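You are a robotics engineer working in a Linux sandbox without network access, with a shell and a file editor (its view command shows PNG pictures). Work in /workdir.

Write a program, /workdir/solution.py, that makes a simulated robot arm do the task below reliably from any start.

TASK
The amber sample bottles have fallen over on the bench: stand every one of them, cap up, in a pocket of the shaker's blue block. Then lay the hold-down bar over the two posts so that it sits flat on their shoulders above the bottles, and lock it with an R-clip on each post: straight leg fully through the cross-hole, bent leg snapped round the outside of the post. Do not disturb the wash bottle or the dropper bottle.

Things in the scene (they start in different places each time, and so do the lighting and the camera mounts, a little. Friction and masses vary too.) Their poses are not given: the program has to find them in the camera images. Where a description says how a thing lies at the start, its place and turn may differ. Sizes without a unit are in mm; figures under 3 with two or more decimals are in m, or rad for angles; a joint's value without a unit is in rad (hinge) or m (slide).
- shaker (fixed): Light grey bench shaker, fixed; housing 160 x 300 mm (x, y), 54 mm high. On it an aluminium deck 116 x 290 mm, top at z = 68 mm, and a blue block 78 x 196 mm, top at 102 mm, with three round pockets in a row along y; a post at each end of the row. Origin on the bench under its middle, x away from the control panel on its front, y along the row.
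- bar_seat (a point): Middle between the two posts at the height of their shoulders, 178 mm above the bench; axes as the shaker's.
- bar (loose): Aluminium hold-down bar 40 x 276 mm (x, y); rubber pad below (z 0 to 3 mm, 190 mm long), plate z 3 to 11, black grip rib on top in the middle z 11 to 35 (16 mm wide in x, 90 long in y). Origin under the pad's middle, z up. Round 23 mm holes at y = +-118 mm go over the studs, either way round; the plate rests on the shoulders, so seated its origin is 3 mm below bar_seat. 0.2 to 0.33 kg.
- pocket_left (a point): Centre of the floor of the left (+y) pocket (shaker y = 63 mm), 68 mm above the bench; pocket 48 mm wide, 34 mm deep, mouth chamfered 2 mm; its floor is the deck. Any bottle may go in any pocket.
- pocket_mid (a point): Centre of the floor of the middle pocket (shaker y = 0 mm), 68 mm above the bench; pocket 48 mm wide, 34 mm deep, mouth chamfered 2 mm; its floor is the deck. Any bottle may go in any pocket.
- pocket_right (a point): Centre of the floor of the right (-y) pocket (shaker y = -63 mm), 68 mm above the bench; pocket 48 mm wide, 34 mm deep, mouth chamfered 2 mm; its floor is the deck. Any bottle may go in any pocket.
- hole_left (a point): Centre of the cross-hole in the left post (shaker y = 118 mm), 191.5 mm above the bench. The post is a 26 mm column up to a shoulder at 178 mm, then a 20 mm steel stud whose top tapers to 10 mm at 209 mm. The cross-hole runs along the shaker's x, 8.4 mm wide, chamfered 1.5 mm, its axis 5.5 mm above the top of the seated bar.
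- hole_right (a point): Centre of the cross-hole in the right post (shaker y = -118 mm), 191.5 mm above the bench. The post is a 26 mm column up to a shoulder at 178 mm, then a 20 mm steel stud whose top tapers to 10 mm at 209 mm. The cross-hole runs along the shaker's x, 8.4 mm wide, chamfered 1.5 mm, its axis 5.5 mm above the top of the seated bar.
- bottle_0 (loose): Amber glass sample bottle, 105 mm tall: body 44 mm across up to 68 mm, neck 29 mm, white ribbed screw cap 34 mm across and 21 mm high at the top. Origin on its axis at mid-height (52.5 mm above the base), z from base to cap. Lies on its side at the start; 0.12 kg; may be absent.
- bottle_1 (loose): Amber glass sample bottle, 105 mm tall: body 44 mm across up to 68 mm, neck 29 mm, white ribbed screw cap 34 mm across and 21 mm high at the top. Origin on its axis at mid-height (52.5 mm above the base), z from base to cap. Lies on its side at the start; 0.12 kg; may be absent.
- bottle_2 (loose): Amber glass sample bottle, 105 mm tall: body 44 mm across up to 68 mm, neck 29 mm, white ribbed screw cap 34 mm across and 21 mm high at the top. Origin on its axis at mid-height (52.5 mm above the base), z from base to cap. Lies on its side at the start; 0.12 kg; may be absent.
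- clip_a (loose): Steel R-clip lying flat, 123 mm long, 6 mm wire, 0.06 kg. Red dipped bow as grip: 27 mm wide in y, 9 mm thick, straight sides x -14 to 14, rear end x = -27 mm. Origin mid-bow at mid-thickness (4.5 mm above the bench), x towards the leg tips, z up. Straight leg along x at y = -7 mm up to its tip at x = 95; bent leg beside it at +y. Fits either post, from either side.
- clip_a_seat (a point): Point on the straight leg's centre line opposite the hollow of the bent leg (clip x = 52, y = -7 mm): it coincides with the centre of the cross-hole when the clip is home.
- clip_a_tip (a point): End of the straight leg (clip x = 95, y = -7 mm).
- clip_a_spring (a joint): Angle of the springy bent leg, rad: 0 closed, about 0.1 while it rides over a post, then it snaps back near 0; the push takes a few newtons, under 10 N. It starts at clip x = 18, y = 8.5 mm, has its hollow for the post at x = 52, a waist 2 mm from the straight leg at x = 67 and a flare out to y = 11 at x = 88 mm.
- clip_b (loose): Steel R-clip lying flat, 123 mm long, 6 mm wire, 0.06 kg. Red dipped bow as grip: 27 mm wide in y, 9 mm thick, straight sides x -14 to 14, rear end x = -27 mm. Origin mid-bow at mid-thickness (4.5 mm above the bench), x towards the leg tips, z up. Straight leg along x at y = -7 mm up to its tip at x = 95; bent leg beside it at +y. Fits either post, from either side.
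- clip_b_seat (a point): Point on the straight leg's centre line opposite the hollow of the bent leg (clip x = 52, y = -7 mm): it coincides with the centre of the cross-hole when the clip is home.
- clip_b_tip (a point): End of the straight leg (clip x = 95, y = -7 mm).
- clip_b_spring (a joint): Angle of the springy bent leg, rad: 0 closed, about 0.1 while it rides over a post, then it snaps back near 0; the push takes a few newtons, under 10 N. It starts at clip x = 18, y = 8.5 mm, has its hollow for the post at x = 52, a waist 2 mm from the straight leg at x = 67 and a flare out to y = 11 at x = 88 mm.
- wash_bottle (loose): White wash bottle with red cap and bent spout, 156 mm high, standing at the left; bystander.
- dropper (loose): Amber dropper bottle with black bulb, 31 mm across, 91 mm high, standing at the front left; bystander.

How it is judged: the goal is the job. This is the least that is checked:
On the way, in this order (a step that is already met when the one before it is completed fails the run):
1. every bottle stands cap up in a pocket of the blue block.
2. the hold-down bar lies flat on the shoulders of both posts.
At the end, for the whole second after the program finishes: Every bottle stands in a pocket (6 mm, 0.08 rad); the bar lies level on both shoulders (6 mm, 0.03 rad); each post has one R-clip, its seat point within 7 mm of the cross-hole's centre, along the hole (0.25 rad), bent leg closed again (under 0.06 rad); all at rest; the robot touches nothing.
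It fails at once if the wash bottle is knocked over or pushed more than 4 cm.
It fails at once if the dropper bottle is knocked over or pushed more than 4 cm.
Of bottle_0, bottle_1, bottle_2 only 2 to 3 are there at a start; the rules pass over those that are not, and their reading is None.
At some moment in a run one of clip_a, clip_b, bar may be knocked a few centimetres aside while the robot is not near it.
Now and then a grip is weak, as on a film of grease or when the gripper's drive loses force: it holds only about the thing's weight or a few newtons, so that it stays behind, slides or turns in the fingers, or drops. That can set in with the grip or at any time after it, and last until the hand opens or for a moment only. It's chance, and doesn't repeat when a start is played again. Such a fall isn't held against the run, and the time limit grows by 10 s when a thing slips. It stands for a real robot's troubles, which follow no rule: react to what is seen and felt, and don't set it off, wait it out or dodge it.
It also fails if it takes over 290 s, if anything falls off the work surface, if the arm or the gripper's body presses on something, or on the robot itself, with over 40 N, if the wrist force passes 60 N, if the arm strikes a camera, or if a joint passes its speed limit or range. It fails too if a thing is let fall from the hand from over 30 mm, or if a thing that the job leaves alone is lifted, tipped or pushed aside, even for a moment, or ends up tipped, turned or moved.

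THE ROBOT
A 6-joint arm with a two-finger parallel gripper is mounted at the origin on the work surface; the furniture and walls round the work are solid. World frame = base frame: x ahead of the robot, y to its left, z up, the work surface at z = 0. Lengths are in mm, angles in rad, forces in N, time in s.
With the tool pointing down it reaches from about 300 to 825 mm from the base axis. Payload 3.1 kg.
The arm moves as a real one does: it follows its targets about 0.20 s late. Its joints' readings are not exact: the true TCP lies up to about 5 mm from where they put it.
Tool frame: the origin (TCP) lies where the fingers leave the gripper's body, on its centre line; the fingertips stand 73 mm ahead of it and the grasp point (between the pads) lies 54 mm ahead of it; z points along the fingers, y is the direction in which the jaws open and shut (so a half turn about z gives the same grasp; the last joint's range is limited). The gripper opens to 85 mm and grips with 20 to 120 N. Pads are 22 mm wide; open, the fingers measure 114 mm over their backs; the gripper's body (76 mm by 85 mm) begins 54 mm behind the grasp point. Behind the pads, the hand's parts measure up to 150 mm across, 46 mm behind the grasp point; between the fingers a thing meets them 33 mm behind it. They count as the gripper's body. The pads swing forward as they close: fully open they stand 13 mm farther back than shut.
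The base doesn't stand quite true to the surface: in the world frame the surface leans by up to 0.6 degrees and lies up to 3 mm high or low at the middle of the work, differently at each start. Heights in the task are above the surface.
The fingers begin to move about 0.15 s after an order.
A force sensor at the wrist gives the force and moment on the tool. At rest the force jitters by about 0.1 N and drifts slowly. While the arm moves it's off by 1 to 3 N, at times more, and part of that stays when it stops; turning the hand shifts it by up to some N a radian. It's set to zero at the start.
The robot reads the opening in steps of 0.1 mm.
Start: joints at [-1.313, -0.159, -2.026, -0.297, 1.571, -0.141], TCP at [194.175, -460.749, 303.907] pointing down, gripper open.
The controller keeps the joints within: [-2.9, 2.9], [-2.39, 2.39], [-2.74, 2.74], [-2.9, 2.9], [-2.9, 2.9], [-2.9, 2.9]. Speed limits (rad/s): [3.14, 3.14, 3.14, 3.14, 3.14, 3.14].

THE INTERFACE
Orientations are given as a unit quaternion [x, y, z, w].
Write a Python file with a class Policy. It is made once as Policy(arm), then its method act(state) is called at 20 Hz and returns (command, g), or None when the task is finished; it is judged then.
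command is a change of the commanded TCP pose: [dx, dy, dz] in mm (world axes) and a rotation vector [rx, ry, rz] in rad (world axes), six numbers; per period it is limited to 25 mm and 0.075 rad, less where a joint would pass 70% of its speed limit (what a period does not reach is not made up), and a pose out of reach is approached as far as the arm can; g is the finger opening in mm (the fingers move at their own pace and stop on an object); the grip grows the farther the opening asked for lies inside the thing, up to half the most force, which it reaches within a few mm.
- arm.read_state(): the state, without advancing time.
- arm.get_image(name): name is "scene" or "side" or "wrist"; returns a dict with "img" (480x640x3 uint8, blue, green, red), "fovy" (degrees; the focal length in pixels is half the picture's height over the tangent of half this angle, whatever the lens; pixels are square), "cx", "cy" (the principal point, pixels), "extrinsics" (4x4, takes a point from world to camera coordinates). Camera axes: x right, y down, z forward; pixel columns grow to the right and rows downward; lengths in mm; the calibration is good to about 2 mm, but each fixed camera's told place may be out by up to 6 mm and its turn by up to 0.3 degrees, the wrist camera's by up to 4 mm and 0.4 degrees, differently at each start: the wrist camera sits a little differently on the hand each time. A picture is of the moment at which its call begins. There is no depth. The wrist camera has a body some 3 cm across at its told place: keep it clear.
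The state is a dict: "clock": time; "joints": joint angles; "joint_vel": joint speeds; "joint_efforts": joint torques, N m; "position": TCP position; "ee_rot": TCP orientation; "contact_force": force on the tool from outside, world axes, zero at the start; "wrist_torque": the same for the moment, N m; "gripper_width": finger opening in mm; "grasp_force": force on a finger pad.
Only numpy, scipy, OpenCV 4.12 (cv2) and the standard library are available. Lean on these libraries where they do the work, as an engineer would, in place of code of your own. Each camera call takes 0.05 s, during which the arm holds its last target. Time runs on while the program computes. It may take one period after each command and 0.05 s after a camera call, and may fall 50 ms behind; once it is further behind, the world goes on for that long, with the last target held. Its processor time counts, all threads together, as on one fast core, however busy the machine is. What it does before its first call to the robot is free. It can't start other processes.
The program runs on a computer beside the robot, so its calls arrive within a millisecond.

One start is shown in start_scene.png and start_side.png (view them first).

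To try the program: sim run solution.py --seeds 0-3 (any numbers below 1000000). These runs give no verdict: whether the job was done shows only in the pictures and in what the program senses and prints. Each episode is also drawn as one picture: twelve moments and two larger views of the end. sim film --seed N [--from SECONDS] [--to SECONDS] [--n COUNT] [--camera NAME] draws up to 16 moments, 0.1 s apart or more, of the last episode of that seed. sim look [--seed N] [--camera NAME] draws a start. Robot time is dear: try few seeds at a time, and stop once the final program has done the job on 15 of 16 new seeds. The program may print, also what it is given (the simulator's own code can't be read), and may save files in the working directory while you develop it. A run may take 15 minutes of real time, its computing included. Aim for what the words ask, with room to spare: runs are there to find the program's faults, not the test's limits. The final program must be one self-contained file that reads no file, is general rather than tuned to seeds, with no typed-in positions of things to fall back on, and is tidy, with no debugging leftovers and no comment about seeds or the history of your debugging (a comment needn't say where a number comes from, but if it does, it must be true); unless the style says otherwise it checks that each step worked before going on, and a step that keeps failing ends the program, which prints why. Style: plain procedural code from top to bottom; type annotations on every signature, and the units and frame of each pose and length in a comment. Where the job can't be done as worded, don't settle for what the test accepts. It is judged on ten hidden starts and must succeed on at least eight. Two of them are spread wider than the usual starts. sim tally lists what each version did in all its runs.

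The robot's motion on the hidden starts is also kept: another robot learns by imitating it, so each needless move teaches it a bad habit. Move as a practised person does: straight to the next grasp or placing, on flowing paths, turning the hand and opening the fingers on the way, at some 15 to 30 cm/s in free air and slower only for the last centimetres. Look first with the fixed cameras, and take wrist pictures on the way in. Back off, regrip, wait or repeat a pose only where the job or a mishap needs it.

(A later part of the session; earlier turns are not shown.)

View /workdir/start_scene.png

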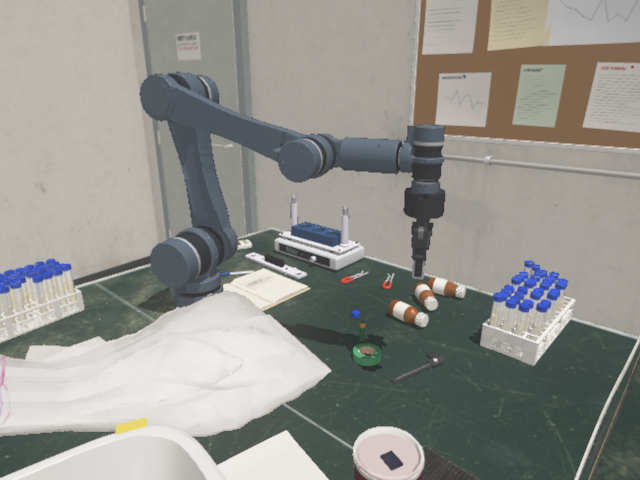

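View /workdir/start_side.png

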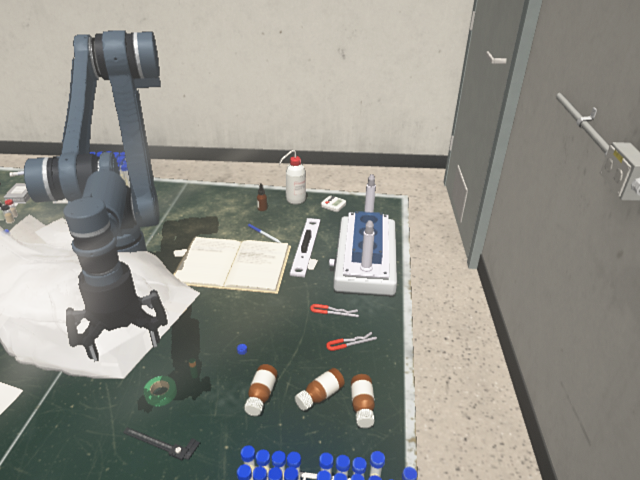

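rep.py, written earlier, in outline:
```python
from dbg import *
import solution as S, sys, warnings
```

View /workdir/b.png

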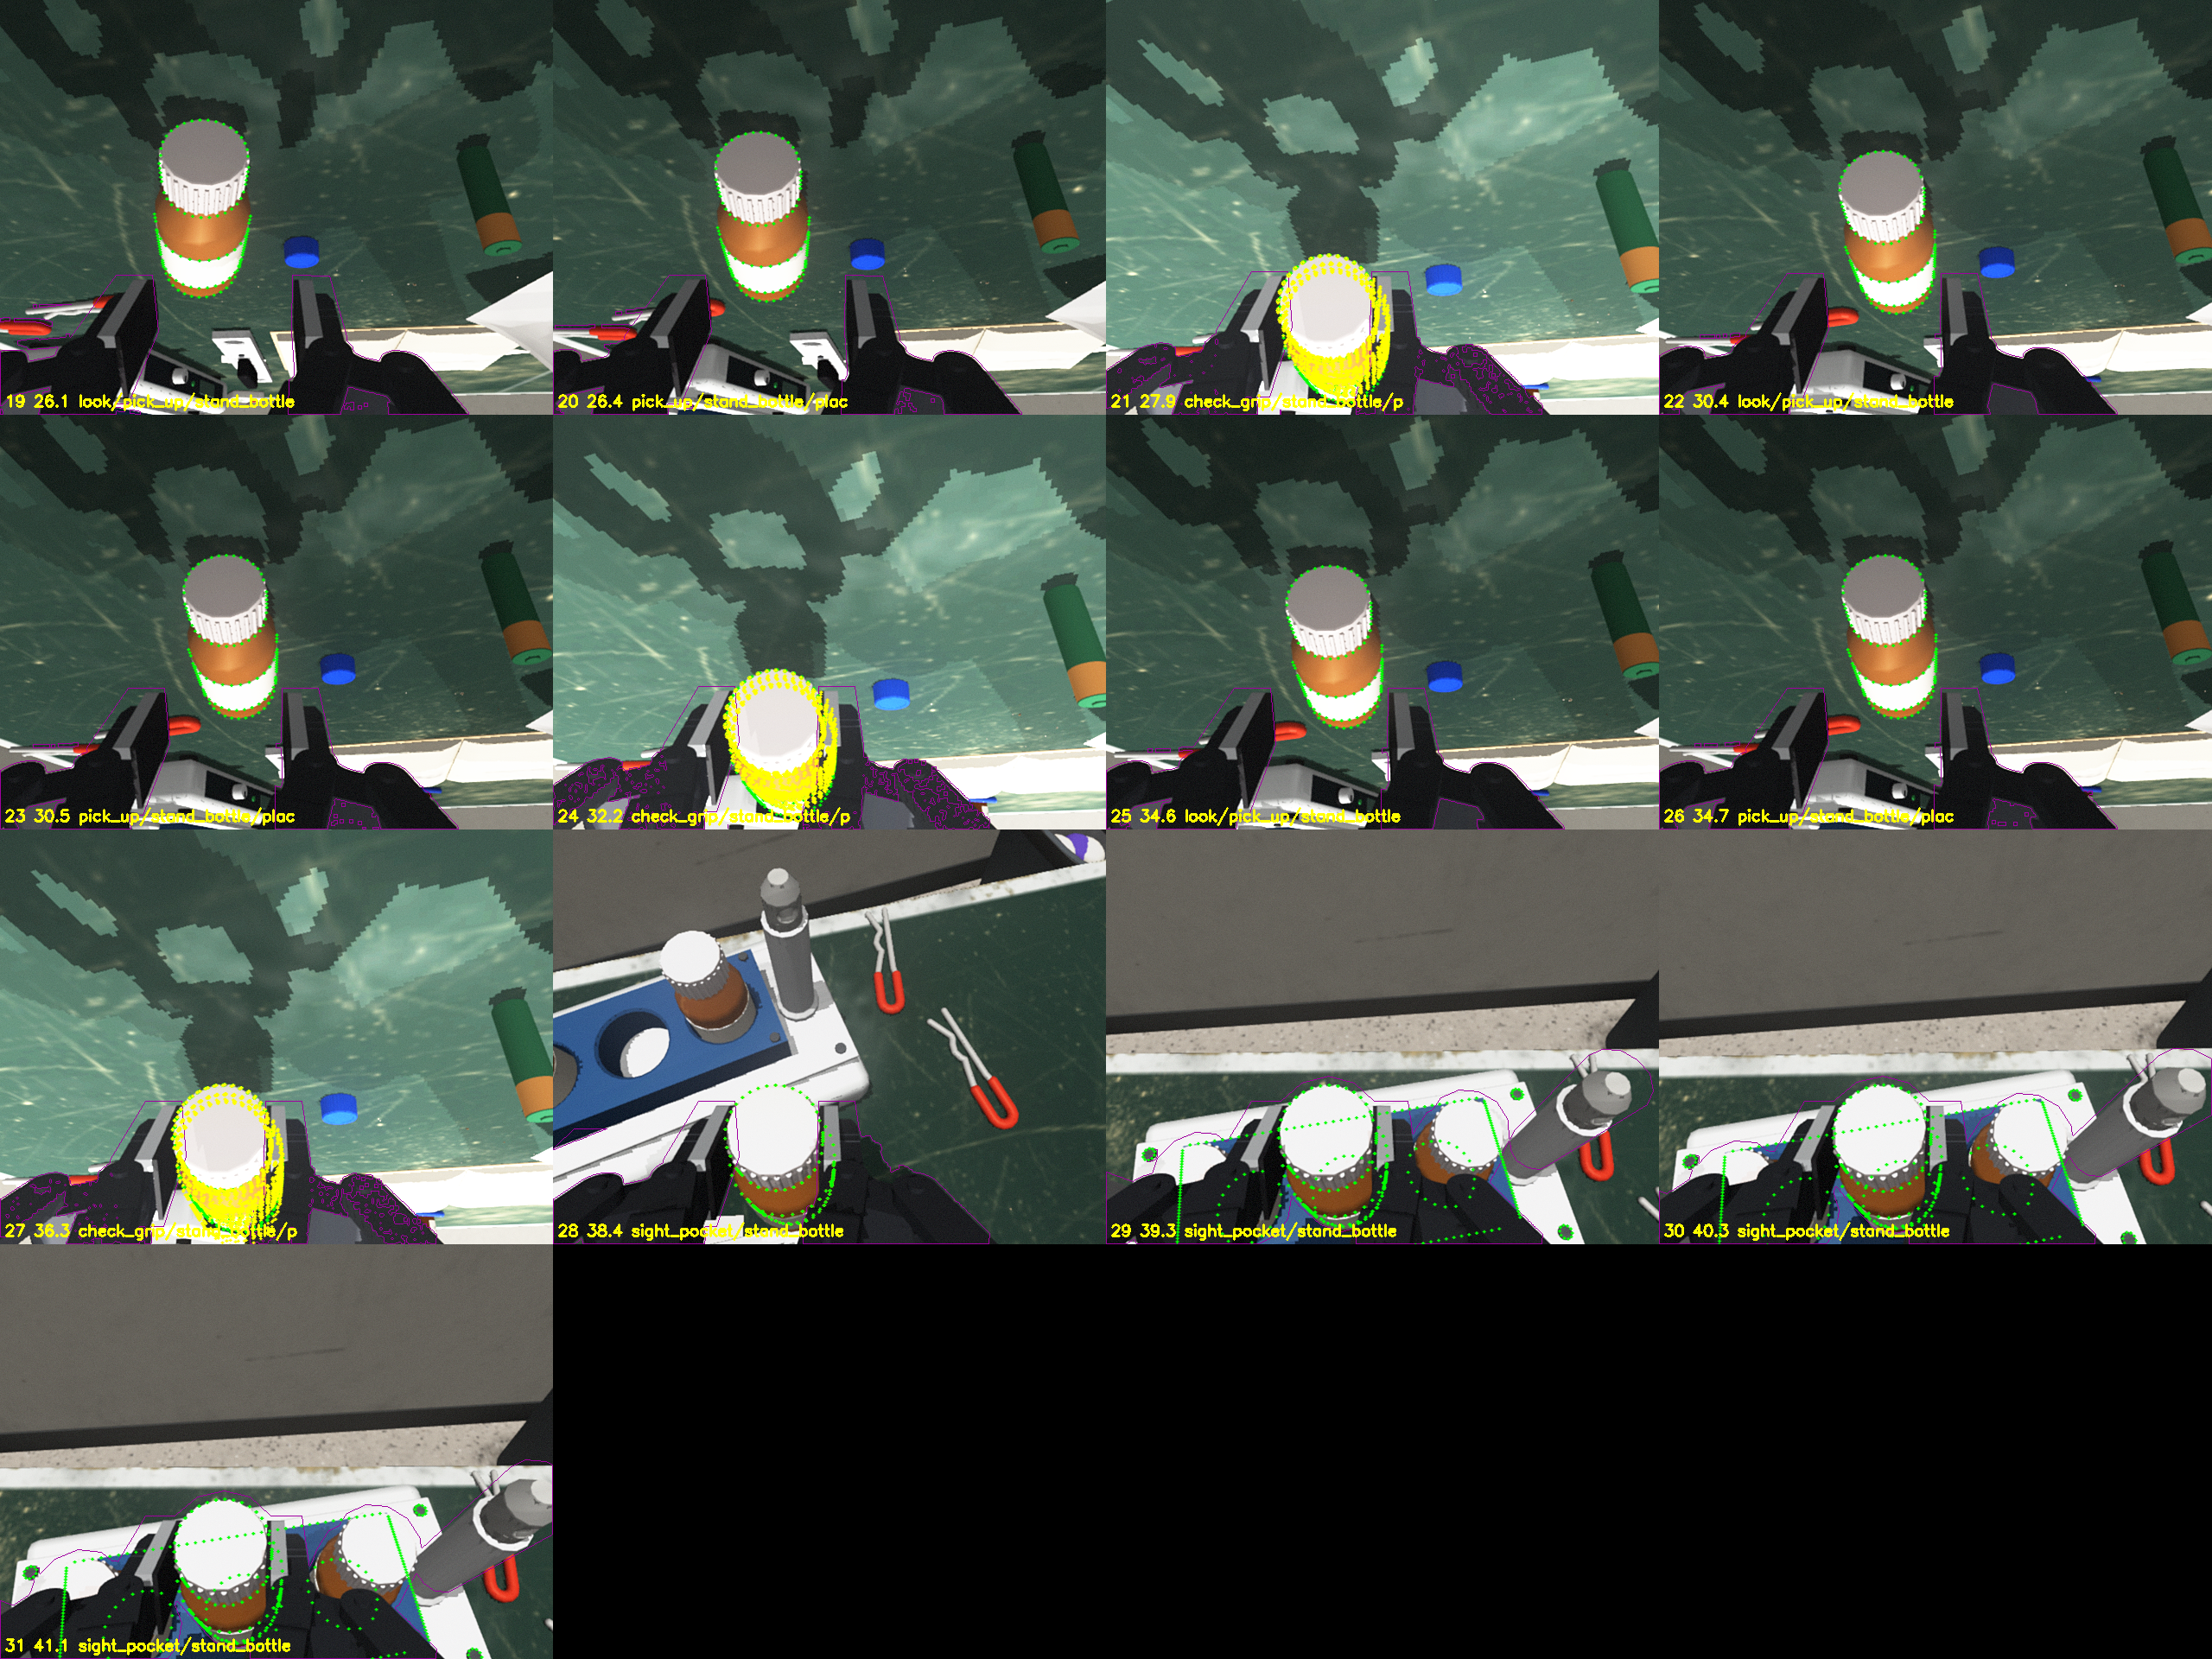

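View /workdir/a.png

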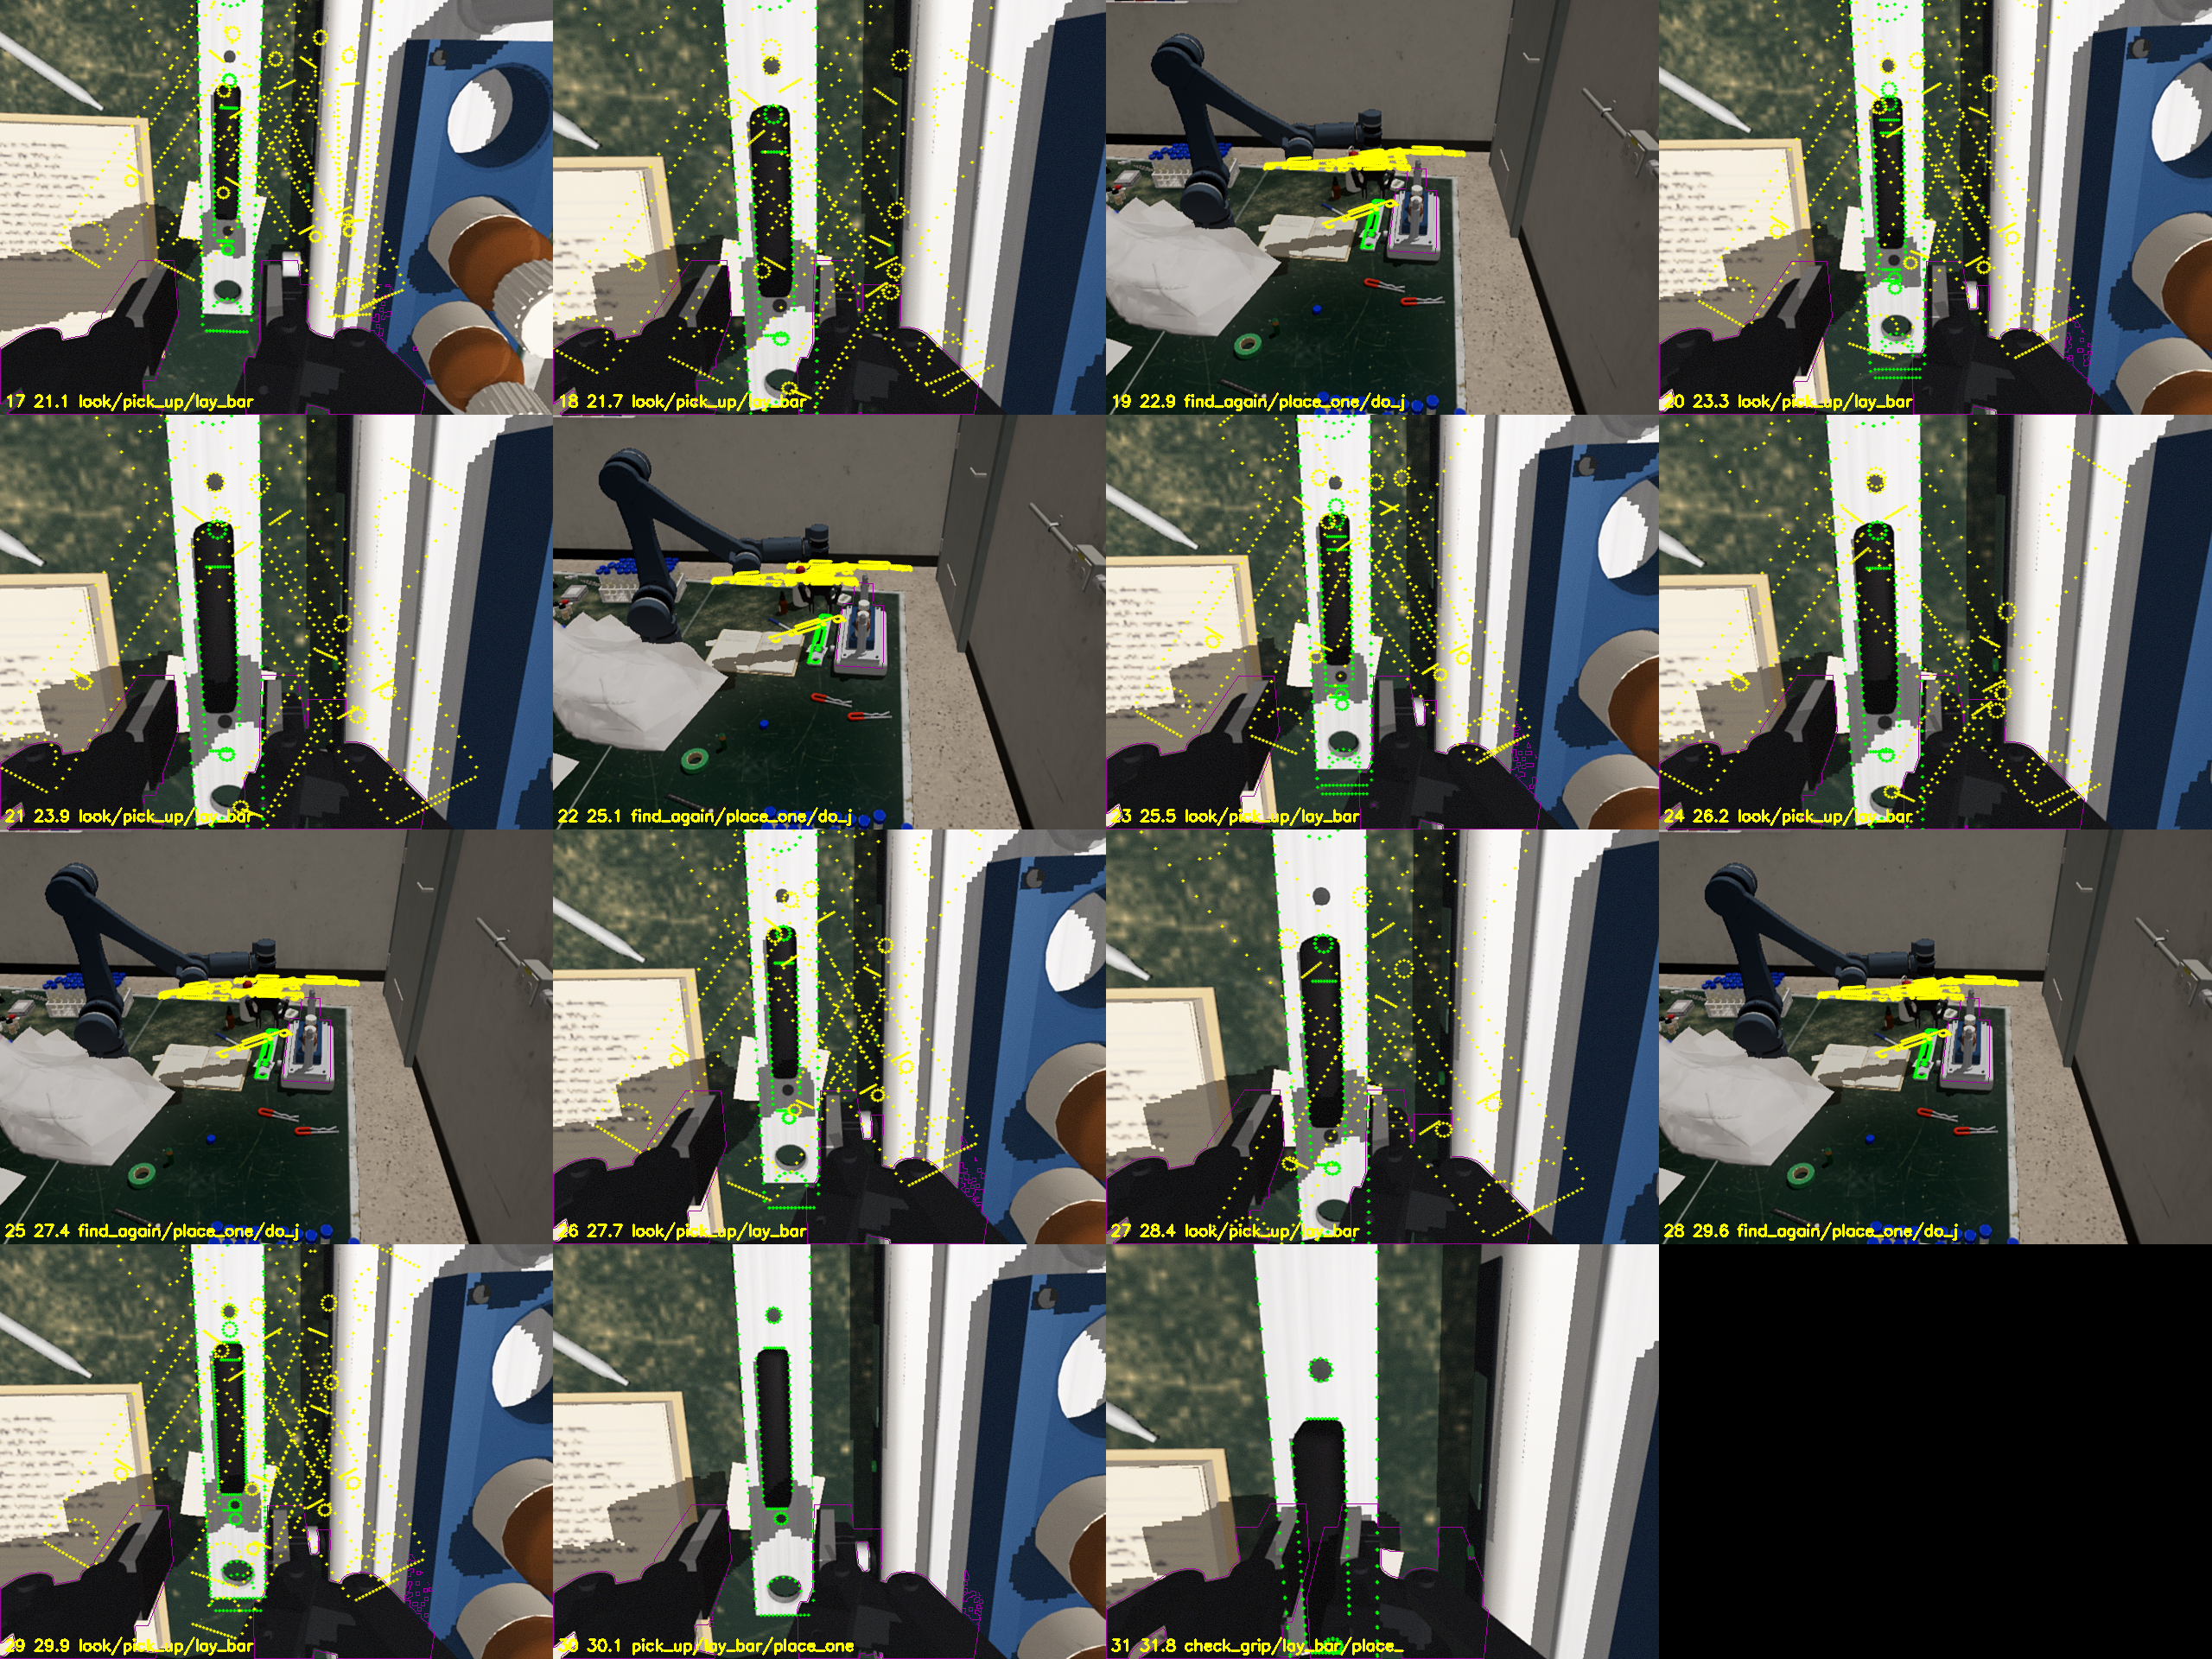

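```bash
cd /workdir && cat > p50.py <<'E'
import sys; sys.argv=['','43893']
from rep import *
ims=[]
for i in (21,24,28):
    v=V(i); im=v.image[240:,200:480]
    m=(S.colour_match(im,S.AMBER)*255).astype(np.uint8)
    ims.append(cv2.resize(np.vstack([im,cv2.cvtColor(m,8)]),None,fx=2,fy=2))
    print(v.image[425:470:6,325])
cv2.imwrite('a.png',np.hstack(ims))
E
python3 p50.py; ls d | wc -l; ls -t d | head -50
```

View /workdir/a.png

```text
[[42 43 42]
 [50 48 45]
 [37 34 30]
 [43 39 39]
 [46 46 44]
 [52 46 45]
 [48 45 45]
 [47 46 42]]
[[44 43 39]
 [48 47 41]
 [44 41 43]
 [41 36 36]
 [44 39 40]
 [52 45 46]
 [42 41 43]
 [40 40 39]]
[[22 25 24]
 [37 33 28]
 [24 26 22]
 [14 17 17]
 [30 25 23]
 [30 29 28]
 [28 28 27]
 [31 28 28]]
39
r43893.pkl
ra3c8d.pkl
r39c7c.pkl
rf8180.pkl
r3d173.pkl
r83ca6.pkl
rf1d98.pkl
rf9e95.pkl
rfcc32.pkl
ra3deb.pkl
r87091.pkl
r80444.pkl
raea4d.pkl
r46122.pkl
r0fe62.pkl
r788fa.pkl
r3124c.pkl
B.pk
r3801b.pkl
rca5e9.pkl
r62973.pkl
r36ac0.pkl
r09742.pkl
r1c637.pkl
s621da.pkl
s632f2.pkl
s52887.pkl
scd861.pkl
s24618.pkl
s77a0d.pkl
s884a3.pkl
s89a1f.pkl
s2ef6b.pkl
s1f354.pkl
sdc716.pkl
s60d1b.pkl
survey.pkl
s1.pkl
s0.pkl
```

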